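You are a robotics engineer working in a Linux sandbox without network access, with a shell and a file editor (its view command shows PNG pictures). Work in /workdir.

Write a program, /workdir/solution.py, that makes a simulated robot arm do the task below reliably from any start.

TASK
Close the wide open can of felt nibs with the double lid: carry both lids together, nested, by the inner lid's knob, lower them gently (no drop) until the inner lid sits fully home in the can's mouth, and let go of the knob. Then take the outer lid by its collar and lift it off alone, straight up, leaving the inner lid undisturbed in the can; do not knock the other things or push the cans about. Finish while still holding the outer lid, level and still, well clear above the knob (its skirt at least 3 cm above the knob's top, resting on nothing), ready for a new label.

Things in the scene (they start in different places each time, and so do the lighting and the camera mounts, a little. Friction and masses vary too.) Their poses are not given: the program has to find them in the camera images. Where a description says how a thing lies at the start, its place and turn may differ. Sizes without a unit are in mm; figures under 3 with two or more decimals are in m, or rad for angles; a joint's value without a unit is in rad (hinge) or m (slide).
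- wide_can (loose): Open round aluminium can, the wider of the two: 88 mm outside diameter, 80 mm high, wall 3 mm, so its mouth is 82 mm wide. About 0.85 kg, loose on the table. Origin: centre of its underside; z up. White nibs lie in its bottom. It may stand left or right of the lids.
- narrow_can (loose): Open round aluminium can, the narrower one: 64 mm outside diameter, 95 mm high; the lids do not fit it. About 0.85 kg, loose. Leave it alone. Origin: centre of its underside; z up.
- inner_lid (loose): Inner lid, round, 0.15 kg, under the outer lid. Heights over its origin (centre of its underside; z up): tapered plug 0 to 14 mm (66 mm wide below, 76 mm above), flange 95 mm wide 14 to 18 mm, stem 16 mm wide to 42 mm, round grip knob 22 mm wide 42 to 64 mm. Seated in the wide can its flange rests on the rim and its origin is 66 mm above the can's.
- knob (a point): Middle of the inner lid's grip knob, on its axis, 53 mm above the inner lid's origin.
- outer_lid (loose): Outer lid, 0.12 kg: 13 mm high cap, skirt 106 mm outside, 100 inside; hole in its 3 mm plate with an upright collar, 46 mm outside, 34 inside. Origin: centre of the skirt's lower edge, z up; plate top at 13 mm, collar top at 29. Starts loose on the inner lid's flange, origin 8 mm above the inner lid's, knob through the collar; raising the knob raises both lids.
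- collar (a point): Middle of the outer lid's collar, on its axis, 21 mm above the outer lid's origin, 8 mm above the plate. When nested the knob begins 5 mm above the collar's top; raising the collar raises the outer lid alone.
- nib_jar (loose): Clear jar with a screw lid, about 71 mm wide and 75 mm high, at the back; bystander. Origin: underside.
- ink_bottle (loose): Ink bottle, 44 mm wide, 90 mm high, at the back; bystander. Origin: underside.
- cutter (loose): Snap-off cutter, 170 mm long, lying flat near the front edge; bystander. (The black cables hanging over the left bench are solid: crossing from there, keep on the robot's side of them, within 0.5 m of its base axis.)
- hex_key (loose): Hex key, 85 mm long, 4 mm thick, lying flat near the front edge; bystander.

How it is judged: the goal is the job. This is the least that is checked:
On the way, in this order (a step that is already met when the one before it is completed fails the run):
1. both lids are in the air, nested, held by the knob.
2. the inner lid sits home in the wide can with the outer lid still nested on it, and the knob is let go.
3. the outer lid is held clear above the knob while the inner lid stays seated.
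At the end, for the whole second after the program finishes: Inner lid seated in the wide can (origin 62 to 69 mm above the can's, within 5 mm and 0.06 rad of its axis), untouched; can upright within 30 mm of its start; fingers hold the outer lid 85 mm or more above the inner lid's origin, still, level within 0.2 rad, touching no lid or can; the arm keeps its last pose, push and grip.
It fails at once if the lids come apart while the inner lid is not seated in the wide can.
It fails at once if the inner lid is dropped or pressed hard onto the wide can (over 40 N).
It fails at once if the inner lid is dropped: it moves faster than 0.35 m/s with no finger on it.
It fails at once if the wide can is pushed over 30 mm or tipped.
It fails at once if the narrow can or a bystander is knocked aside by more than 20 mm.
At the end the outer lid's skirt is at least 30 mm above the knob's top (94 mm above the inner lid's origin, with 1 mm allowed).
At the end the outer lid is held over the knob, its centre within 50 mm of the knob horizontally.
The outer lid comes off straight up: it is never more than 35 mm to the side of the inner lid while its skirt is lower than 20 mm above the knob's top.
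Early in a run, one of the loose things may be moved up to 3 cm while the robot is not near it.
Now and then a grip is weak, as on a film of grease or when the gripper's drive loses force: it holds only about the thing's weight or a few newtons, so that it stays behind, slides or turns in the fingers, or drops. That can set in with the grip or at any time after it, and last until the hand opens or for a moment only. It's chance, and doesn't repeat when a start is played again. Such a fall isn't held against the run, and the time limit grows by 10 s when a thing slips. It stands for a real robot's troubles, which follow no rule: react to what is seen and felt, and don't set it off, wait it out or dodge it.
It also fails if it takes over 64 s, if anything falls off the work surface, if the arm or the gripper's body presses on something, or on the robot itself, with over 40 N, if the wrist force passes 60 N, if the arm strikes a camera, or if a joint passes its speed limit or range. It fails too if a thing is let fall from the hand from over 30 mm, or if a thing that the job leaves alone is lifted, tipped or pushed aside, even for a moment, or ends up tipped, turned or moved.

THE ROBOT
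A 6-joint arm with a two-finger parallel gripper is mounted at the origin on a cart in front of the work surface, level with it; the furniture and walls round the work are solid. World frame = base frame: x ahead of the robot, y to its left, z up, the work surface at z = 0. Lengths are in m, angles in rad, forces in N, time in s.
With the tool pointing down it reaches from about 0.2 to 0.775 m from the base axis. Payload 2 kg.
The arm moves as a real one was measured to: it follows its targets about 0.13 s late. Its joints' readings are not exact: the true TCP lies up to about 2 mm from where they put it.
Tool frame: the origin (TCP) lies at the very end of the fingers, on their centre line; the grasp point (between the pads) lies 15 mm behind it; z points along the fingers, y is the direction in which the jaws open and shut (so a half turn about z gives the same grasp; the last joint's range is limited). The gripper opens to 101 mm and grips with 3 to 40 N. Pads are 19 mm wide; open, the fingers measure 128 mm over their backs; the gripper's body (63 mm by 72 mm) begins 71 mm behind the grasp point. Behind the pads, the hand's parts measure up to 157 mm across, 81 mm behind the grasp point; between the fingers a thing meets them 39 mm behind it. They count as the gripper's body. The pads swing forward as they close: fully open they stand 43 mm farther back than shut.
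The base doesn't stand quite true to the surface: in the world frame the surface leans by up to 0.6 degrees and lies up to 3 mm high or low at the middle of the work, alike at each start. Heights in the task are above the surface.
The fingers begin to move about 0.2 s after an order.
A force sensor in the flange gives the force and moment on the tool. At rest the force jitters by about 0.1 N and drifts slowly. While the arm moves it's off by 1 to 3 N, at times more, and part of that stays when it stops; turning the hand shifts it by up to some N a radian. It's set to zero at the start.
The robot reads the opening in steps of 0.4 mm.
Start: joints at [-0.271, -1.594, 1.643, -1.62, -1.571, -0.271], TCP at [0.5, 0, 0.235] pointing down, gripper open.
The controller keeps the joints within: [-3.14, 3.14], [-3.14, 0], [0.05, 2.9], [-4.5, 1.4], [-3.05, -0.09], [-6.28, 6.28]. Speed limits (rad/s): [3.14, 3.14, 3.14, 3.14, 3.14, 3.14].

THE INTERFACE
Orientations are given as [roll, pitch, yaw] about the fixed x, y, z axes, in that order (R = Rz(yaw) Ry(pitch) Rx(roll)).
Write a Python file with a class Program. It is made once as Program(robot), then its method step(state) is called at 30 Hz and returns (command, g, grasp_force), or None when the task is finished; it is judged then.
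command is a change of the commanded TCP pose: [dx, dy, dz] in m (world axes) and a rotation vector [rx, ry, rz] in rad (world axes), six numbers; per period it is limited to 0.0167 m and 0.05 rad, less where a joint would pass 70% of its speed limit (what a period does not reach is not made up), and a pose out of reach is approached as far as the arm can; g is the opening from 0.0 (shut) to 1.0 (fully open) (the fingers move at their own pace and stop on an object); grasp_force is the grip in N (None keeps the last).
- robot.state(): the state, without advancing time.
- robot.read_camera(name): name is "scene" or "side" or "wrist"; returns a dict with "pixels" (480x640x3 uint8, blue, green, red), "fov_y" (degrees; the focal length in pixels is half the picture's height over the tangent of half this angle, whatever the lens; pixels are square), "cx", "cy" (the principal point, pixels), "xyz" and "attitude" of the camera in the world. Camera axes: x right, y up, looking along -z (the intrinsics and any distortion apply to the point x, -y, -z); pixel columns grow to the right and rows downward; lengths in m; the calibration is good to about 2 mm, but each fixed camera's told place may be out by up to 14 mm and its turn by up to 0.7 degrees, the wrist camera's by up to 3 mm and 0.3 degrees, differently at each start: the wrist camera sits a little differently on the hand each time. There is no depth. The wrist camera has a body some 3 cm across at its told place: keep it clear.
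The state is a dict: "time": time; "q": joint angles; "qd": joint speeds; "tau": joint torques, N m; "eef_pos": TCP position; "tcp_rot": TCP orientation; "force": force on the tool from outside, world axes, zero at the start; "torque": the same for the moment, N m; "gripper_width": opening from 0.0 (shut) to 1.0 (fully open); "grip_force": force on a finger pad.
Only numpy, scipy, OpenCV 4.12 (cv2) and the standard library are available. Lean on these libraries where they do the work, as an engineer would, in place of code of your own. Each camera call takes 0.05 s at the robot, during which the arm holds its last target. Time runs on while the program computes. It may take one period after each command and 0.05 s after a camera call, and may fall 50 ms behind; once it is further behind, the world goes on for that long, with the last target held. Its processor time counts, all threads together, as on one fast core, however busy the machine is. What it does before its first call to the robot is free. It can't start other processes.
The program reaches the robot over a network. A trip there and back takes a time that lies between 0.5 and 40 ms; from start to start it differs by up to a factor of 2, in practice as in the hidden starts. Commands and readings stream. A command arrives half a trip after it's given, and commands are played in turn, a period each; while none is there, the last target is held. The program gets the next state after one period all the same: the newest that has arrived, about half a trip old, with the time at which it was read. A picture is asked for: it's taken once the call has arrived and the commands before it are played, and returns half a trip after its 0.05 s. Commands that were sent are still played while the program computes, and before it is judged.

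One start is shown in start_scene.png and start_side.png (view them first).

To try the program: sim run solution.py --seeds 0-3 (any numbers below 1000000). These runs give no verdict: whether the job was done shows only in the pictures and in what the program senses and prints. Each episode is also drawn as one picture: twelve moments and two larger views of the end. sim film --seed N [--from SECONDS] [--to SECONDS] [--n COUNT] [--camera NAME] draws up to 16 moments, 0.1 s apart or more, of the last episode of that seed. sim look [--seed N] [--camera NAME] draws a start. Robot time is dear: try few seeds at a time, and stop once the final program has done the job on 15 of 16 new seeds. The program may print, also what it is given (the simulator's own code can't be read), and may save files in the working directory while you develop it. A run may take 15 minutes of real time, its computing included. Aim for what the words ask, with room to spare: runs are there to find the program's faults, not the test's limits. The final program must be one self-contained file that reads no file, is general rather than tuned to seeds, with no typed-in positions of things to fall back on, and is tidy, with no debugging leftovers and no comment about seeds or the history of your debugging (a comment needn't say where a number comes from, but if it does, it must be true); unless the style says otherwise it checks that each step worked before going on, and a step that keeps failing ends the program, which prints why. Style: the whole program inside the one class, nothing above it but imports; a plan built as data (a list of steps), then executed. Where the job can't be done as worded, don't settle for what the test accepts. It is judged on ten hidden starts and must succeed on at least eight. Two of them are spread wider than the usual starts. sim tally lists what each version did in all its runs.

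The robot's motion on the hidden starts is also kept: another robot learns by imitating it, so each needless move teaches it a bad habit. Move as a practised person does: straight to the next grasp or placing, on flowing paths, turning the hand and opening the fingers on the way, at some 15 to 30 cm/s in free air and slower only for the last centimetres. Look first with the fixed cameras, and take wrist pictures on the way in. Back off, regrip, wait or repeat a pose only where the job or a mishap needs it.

View /workdir/start_scene.png

View /workdir/start_side.png

```bash
cd /workdir; ls -la; sim --help; nproc; python3 -V
```

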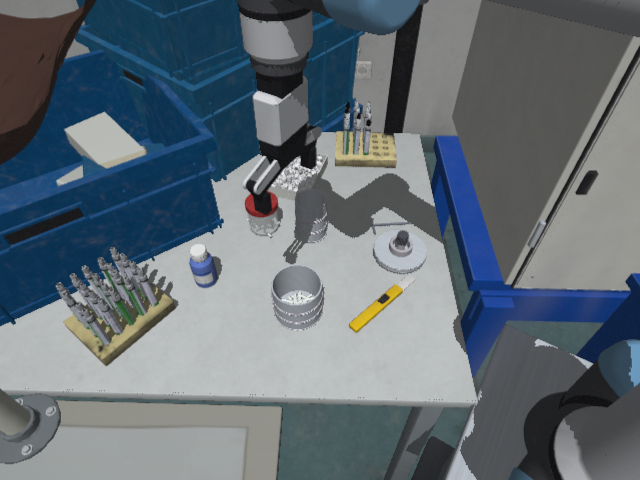

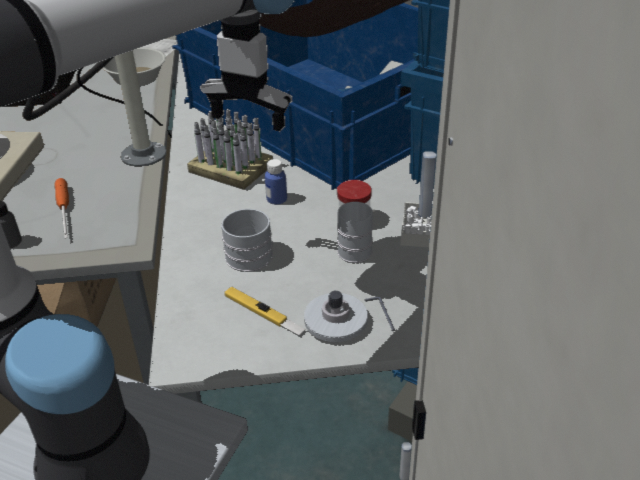

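```text
total 792
drwxr-xr-x  3 agent agent   4096 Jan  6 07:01 .
drwxr-xr-x 23 root  root    4096 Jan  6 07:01 ..
drwxr-xr-x  2 agent agent   4096 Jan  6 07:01 pics
-rw-r--r--  1 agent agent 402499 Jan  1  1970 start_scene.png
-rw-r--r--  1 agent agent 390628 Jan  1  1970 start_side.png
usage: sim [-h] {run,look,film,tally} ...

positional arguments:
  {run,look,film,tally}

options:
  -h, --help            show this help message and exit
4
Python 3.13.15
```

```bash
cd /workdir; for c in run look film tally; do sim $c --help; done; ls pics; python3 -c "import cv2,scipy,numpy;print(cv2.__version__,scipy.__version__,numpy.__version__)"; python3 -c "import matplotlib"; sim look --seed 1 --camera wrist; sim tally
```

```text
usage: sim run [-h] [--seeds SEEDS] [--film] program

positional arguments:
  program

options:
  -h, --help     show this help message and exit
  --seeds SEEDS
  --film
usage: sim look [-h] [--seed SEED] [--camera CAMERA]

options:
  -h, --help       show this help message and exit
  --seed SEED
  --camera CAMERA
usage: sim film [-h] [--seed SEED] [--from START] [--to STOP] [--n N]
                [--camera CAMERA]

options:
  -h, --help       show this help message and exit
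  --seed SEED
  --from START
  --to STOP
  --n N
  --camera CAMERA
usage: sim tally [-h] [program]

positional arguments:
  program

options:
  -h, --help  show this help message and exit
4.12.0 1.16.1 2.3.5
picture: /workdir/pics/look_1.png
no runs yet
Traceback (most recent call last):
  File "<string>", line 1, in <module>
    import matplotlib
ModuleNotFoundError: No module named 'matplotlib'
```

View /workdir/pics/look_1.png

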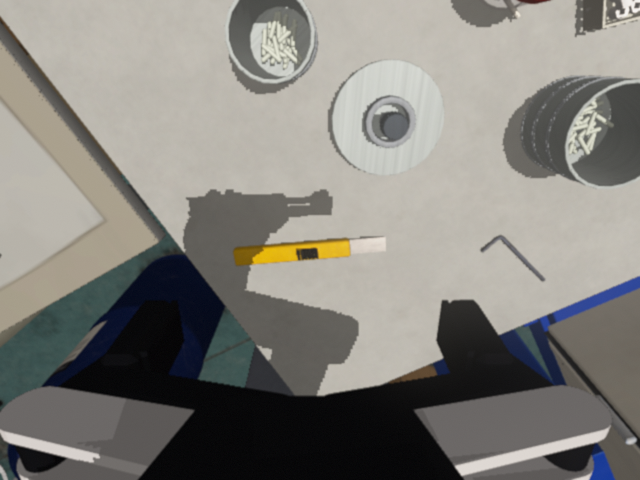

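```bash
cd /workdir; mkdir -p data dev; cat > dev/cap.py <<'E'
import numpy as np, pickle, os, glob
class Program:
    def __init__(s, robot): s.r=robot
    def step(s, st):
        d={'state':st}
        for n in ('scene','side','wrist'): d[n]=s.r.read_camera(n)
        k=len(glob.glob('/workdir/data/start_*.pkl'))
        pickle.dump(d,open(f'/workdir/data/start_{k}.pkl','wb'))
        if k==0:
            print(st)
        for n in ('scene','side','wrist'): print(n,{a:b for a,b in d[n].items() if a!='pixels'})
        return None
E
time sim run dev/cap.py --seeds 0-1; ls data pics
```

```text
seed 0: ran (1.57 s)
  peaks (forces smoothed over 0.04 s; joint_speed as a share of its limit): {'wrist_N': 0.02, 'joint_speed': 0.0}
  printed:
    scene {'fov_y': 56.77208525345593, 'cx': 315.3414205343159, 'cy': 243.8061668912489, 'xyz': array([0.22282871, 0.36990971, 0.66954425]), 'attitude': array([ 0.75581352,  0.01024022, -2.63120017])}
    side {'fov_y': 36.74431854031116, 'cx': 326.6997860714002, 'cy': 226.50944224412999, 'xyz': array([-0.43137399, -0.55988767,  0.84931462]), 'attitude': array([ 0.9219288 ,  0.02642995, -1.159012  ])}
    wrist {'fov_y': 62.33111141489866, 'cx': 320.24729220138113, 'cy': 236.79471203075678, 'xyz': array([ 0.59167759, -0.00291815,  0.40850642]), 'attitude': array([-4.10710213e-01,  6.68429911e-04, -1.57062101e+00])}
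seed 1: ran (1.54 s)
  peaks (forces smoothed over 0.04 s; joint_speed as a share of its limit): {'wrist_N': 0.02, 'joint_speed': 0.0}
  printed:
    {'time': 0.0, 'q': array([-0.271296, -1.5939  ,  1.6434  , -1.620312, -1.5708  , -0.271296]), 'qd': array([-0.00058364,  0.00071196, -0.0025818 , -0.00040103,  0.00355781,
            0.00253449]), 'tau': array([-4.57223979e-02, -2.12555137e+01, -2.25116548e+01, -2.41853266e+00,
            2.59855934e-02,  1.73198642e-02]), 'eef_pos': array([4.99997198e-01, 9.75290402e-06, 2.34995067e-01]), 'tcp_rot': array([ 3.14158491e+00, -1.41156018e-05,  2.58335575e-11]), 'force': array([0., 0., 0.]), 'torque': array([0.00700779, 0.00467159, 0.00264061]), 'grip_force': 0.0, 'gripper_width': 0.9992559523809523}
    scene {'fov_y': 56.77208525345593, 'cx': 315.3414205343159, 'cy': 243.8061668912489, 'xyz': array([0.24242211, 0.39062945, 0.66439463]), 'attitude': array([ 7.56130183e-01,  4.07301300e-04, -2.56154479e+00])}
    side {'fov_y': 36.74431854031116, 'cx': 326.6997860714002, 'cy': 226.50944224412999, 'xyz': array([-0.41338495, -0.55571875,  0.8733407 ]), 'attitude': array([ 0.89071482,  0.00992837, -1.16007383])}
    wrist {'fov_y': 62.33111141489866, 'cx': 320.24729220138113, 'cy': 236.79471203075678, 'xyz': array([ 0.5916772 , -0.00291864,  0.40850442]), 'attitude': array([-4.10710351e-01,  6.68554206e-04, -1.57062114e+00])}
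2 run
data:
start_0.pkl
start_1.pkl

pics:
look_1.png

real	0m12.214s
user	0m0.054s
sys	0m0.005s
```

```bash
cd /workdir; rm data/*; cat > dev/cap.py <<'E'
import numpy as np, pickle
class Program:
    def __init__(s, robot): s.r=robot
    def step(s, st):
        d={'state':st}
        for n in ('scene','side','wrist'): d[n]=s.r.read_camera(n)
        k=int(abs(d['scene']['xyz'][0])*1e7)
        pickle.dump(d,open(f'/workdir/data/tmp_{k}.pkl','wb'))
        print('KEY',k, list(d['wrist'].keys()))
        return None
E
sim run dev/cap.py --seeds 0-15 > out.txt; python3 - <<'E'
import re,os
for s,k in re.findall(r'seed (\d+):.*?KEY (\d+)',open('out.txt').read(),re.S): os.rename(f'data/tmp_{k}.pkl',f'data/start_{s}.pkl')
E
tail -5 out.txt
cat > dev/mont.py <<'E'
import pickle,cv2,numpy as np
for c in ('scene','side','wrist'):
    ims=[pickle.load(open(f'data/start_{s}.pkl','rb'))[c]['pixels'] for s in range(16)]
    m=np.vstack([np.hstack(ims[i*4:i*4+4]) for i in range(4)])
    cv2.imwrite(f'pics/m_{c}.png',cv2.resize(m,None,fx=.75,fy=.75,interpolation=cv2.INTER_AREA))
E
python3 dev/mont.py
```

View /workdir/pics/m_wrist.png

View /workdir/pics/m_scene.png

View /workdir/pics/m_side.png

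```text
seed 15: ran (1.57 s)
  peaks (forces smoothed over 0.04 s; joint_speed as a share of its limit): {'wrist_N': 0.02, 'joint_speed': 0.0}
  printed:
    KEY 2015004 ['pixels', 'fov_y', 'cx', 'cy', 'xyz', 'attitude']
16 run
```

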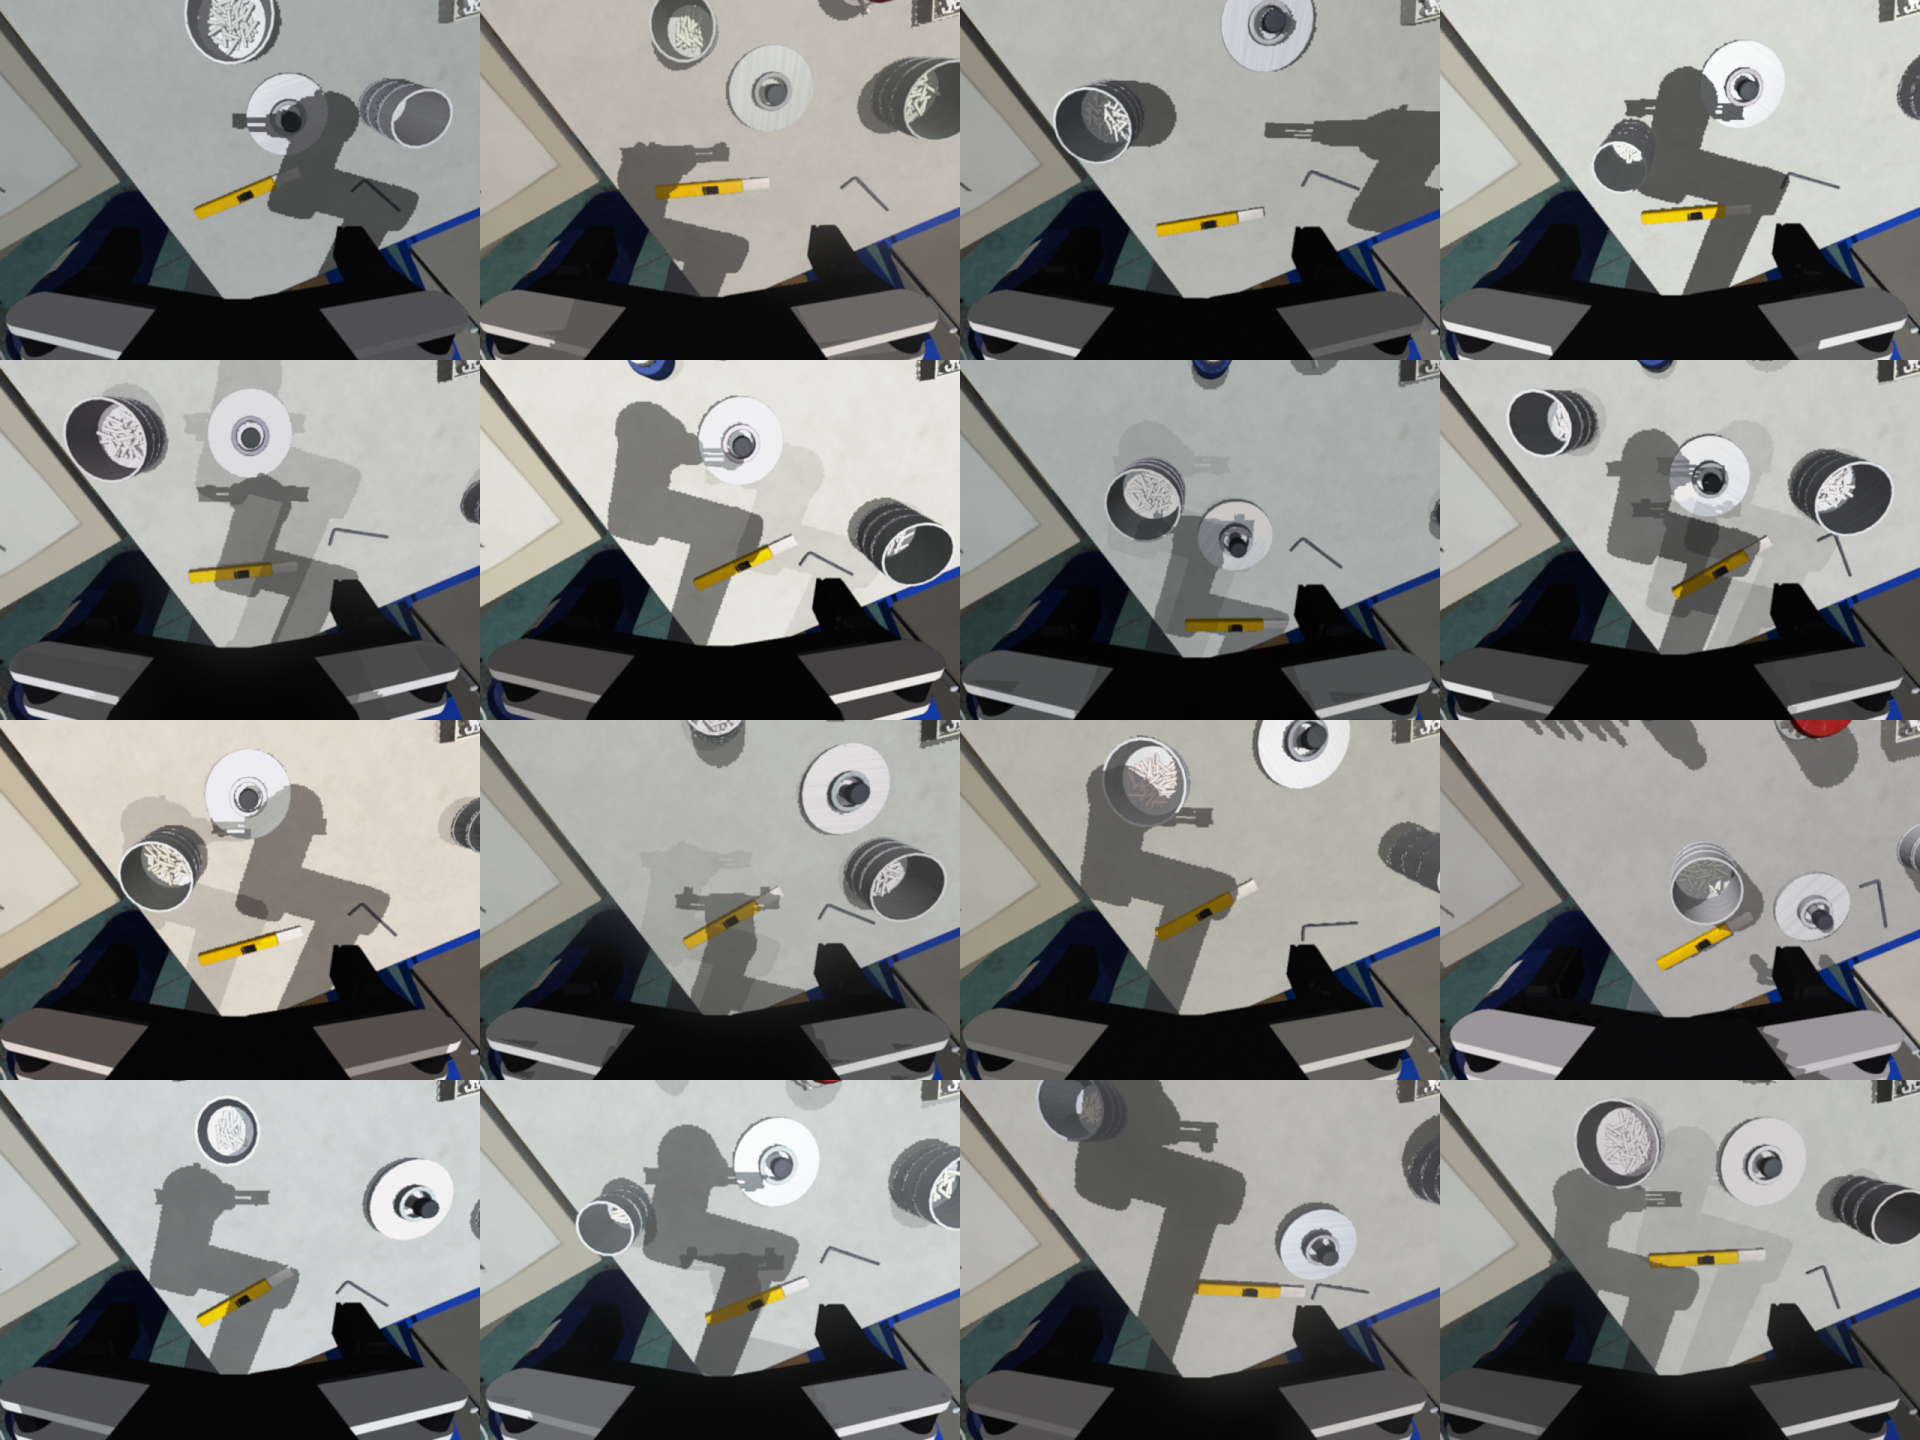

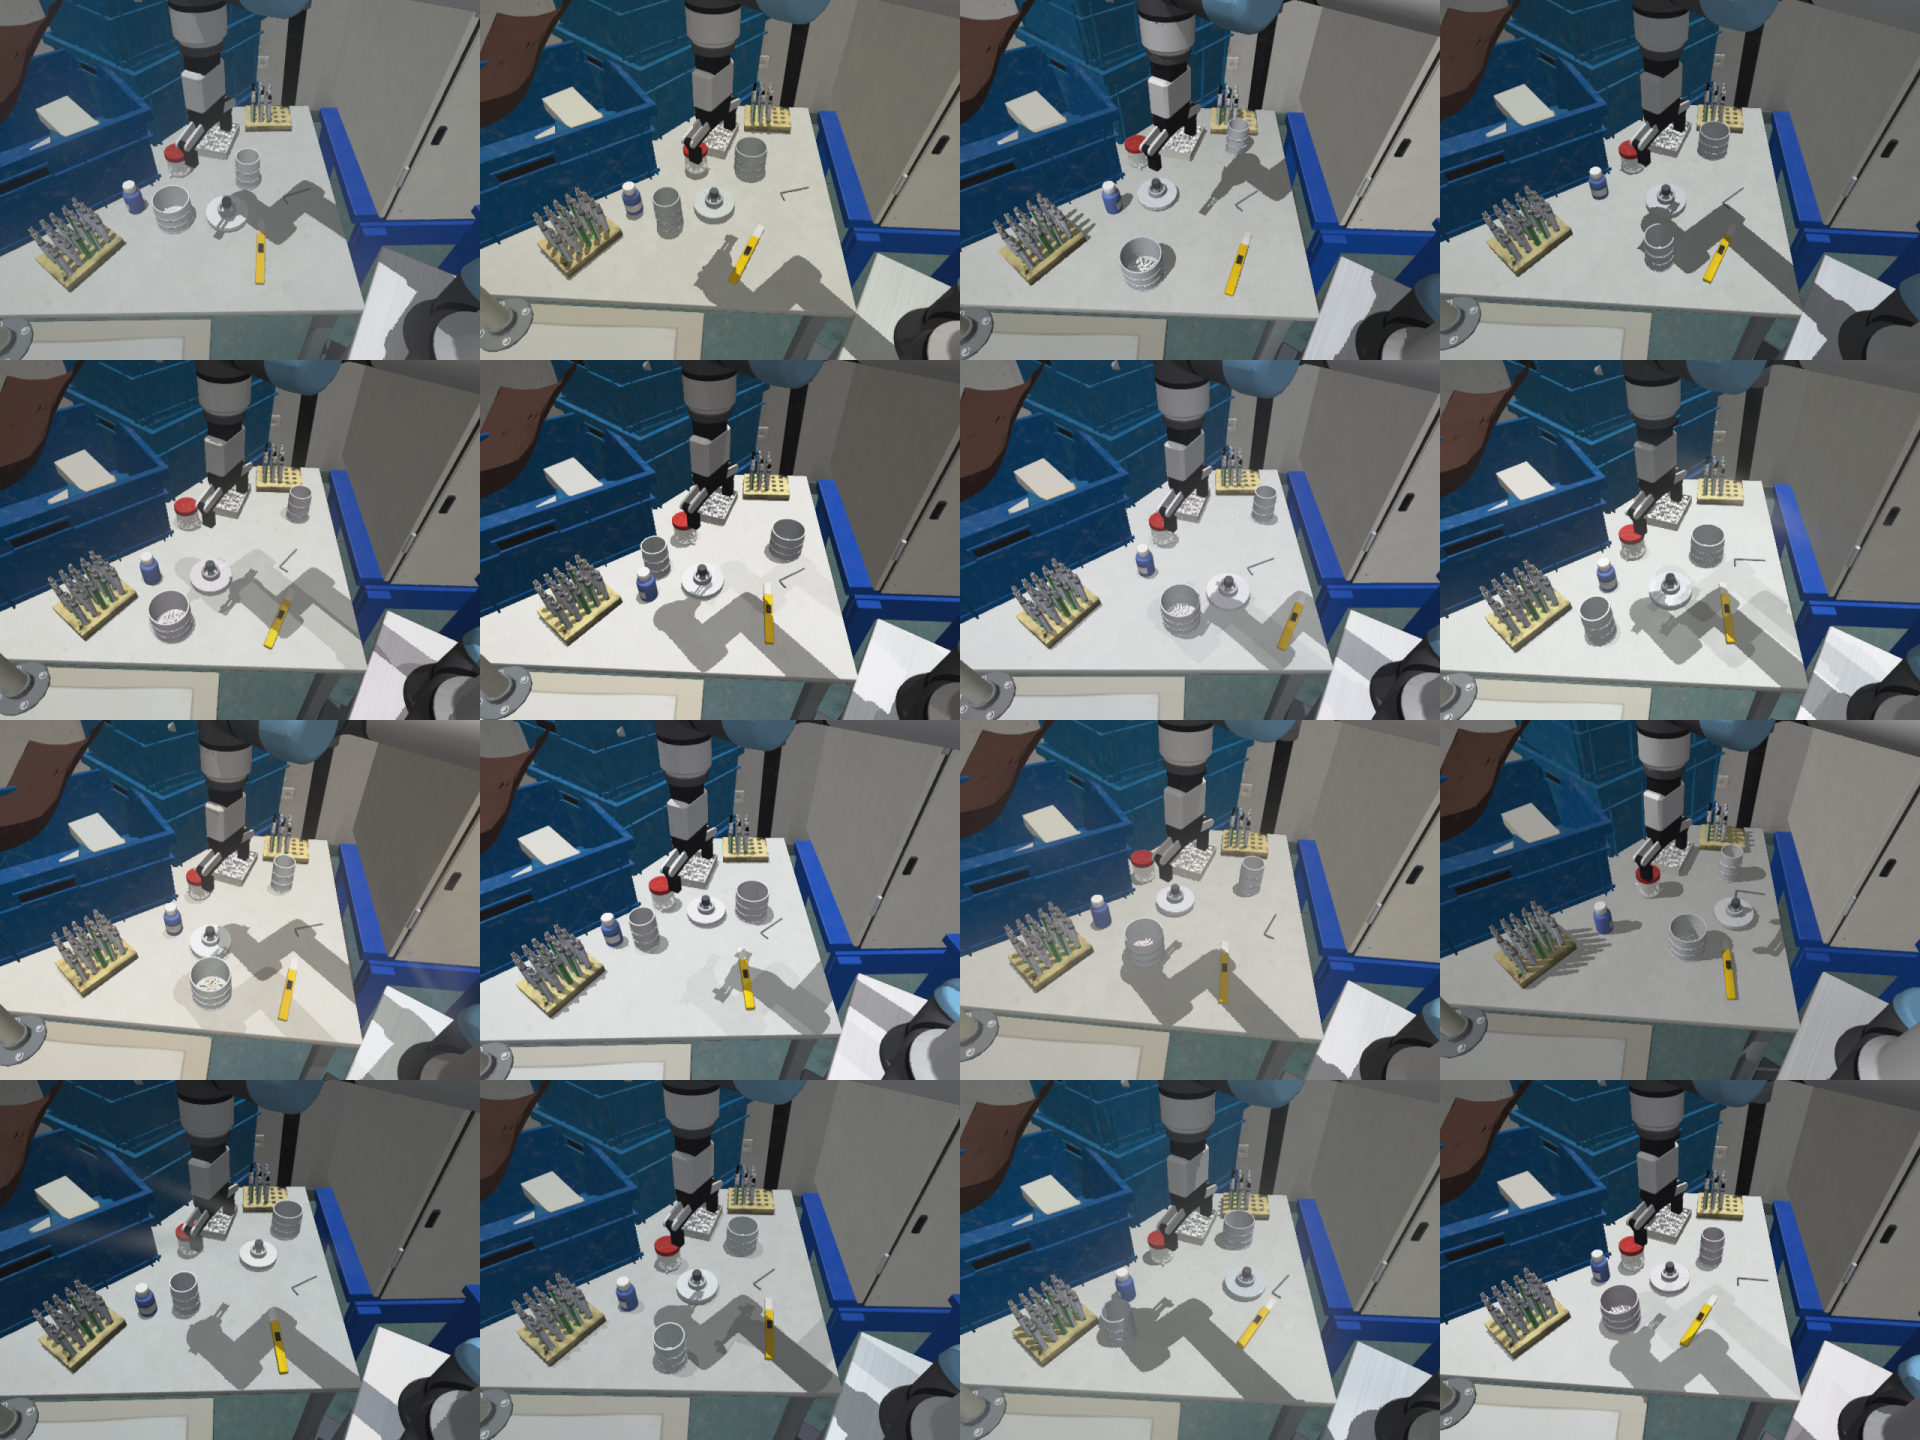

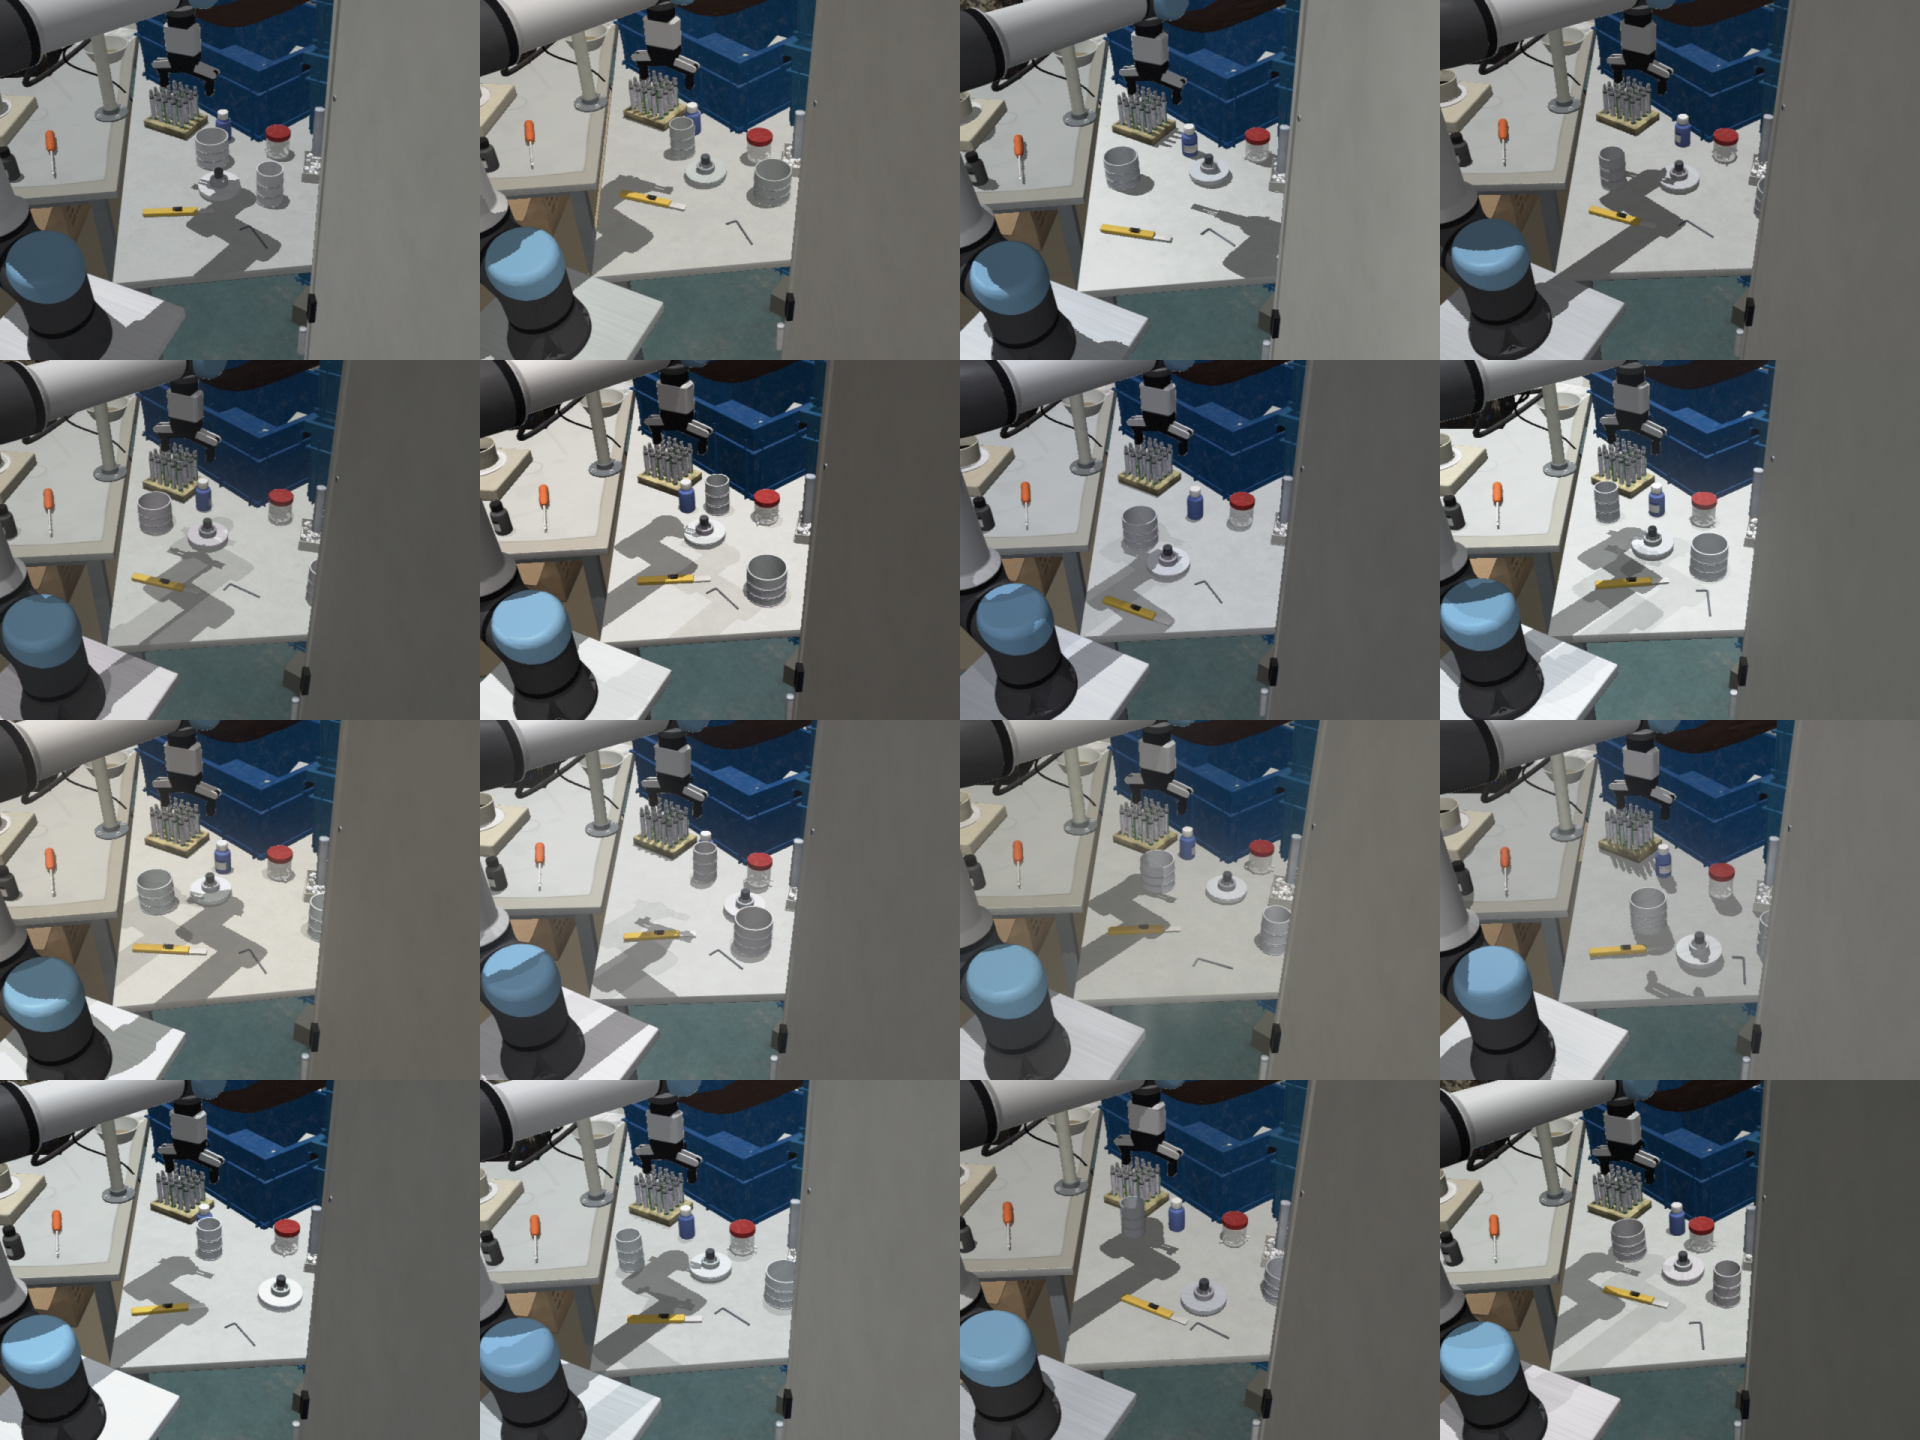

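```bash
cd /workdir; cat > dev/zoom.py <<'E'
import pickle,cv2,numpy as np
from scipy.spatial.transform import Rotation as Ro
L=lambda s:pickle.load(open(f'data/start_{s}.pkl','rb'))
def P(c):
    f=240/np.tan(np.radians(c['fov_y'])/2);K=np.array([[f,0,c['cx']],[0,f,c['cy']],[0,0,1]])
    R=np.diag([1,-1,-1])@Ro.from_euler('xyz',c['attitude']).as_matrix().T
    return K@np.c_[R,-R@c['xyz']]
def crop(s,c,x,y,w,k): return cv2.resize(L(s)[c]['pixels'][y:y+w,x:x+w],(k,k),interpolation=cv2.INTER_CUBIC)
a=np.hstack([crop(4,'wrist',255,20,160,600),crop(4,'wrist',75,25,160,600),crop(10,'wrist',170,0,160,600)])
b=np.hstack([crop(4,'scene',200,240,140,600),crop(11,'scene',290,200,140,600),crop(14,'scene',310,150,140,600)])
cv2.imwrite('pics/z.png',np.vstack([a,b]))
o=[]
for c in('scene','side'):
    p=P(L(2)[c]);A=np.array([[0,-.001,1.0],[-.001,0,.45],[0,0,0],[0,0,1]])
    im=cv2.warpPerspective(L(2)[c]['pixels'],p@A,(900,900),flags=cv2.INTER_LINEAR|cv2.WARP_INVERSE_MAP)
    for i in range(0,900,100):
        cv2.line(im,(0,i),(900,i),(0,255,0));cv2.putText(im,f'x{1-i/1000:.1f}',(0,i+12),0,.5,(0,255,255))
        cv2.line(im,(i+50,0),(i+50,900),(0,255,0));cv2.putText(im,f'y{.4-i/1000:.1f}',(i+50,890),0,.5,(0,255,255))
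    o.append(im)
cv2.imwrite('pics/top.png',np.hstack(o))
for s in range(6): print(L(s)['wrist']['xyz'],L(s)['wrist']['attitude'])
E
python3 dev/zoom.py
```

View /workdir/pics/z.png

View /workdir/pics/top.png

```text
[ 0.59167759 -0.00291815  0.40850642] [-4.10710213e-01  6.68429911e-04 -1.57062101e+00]
[ 0.5916772  -0.00291864  0.40850442] [-4.10710351e-01  6.68554206e-04 -1.57062114e+00]
[ 0.59167935 -0.00291626  0.40850085] [-4.10710213e-01  6.68429911e-04 -1.57062101e+00]
[ 0.59167824 -0.00291743  0.40850536] [-4.10710213e-01  6.68429911e-04 -1.57062101e+00]
[ 0.59167633 -0.0029197   0.40850467] [-4.10710304e-01  6.68463069e-04 -1.57062121e+00]
[ 0.59167966 -0.00291588  0.40850209] [-4.10710213e-01  6.68429911e-04 -1.57062101e+00]
```

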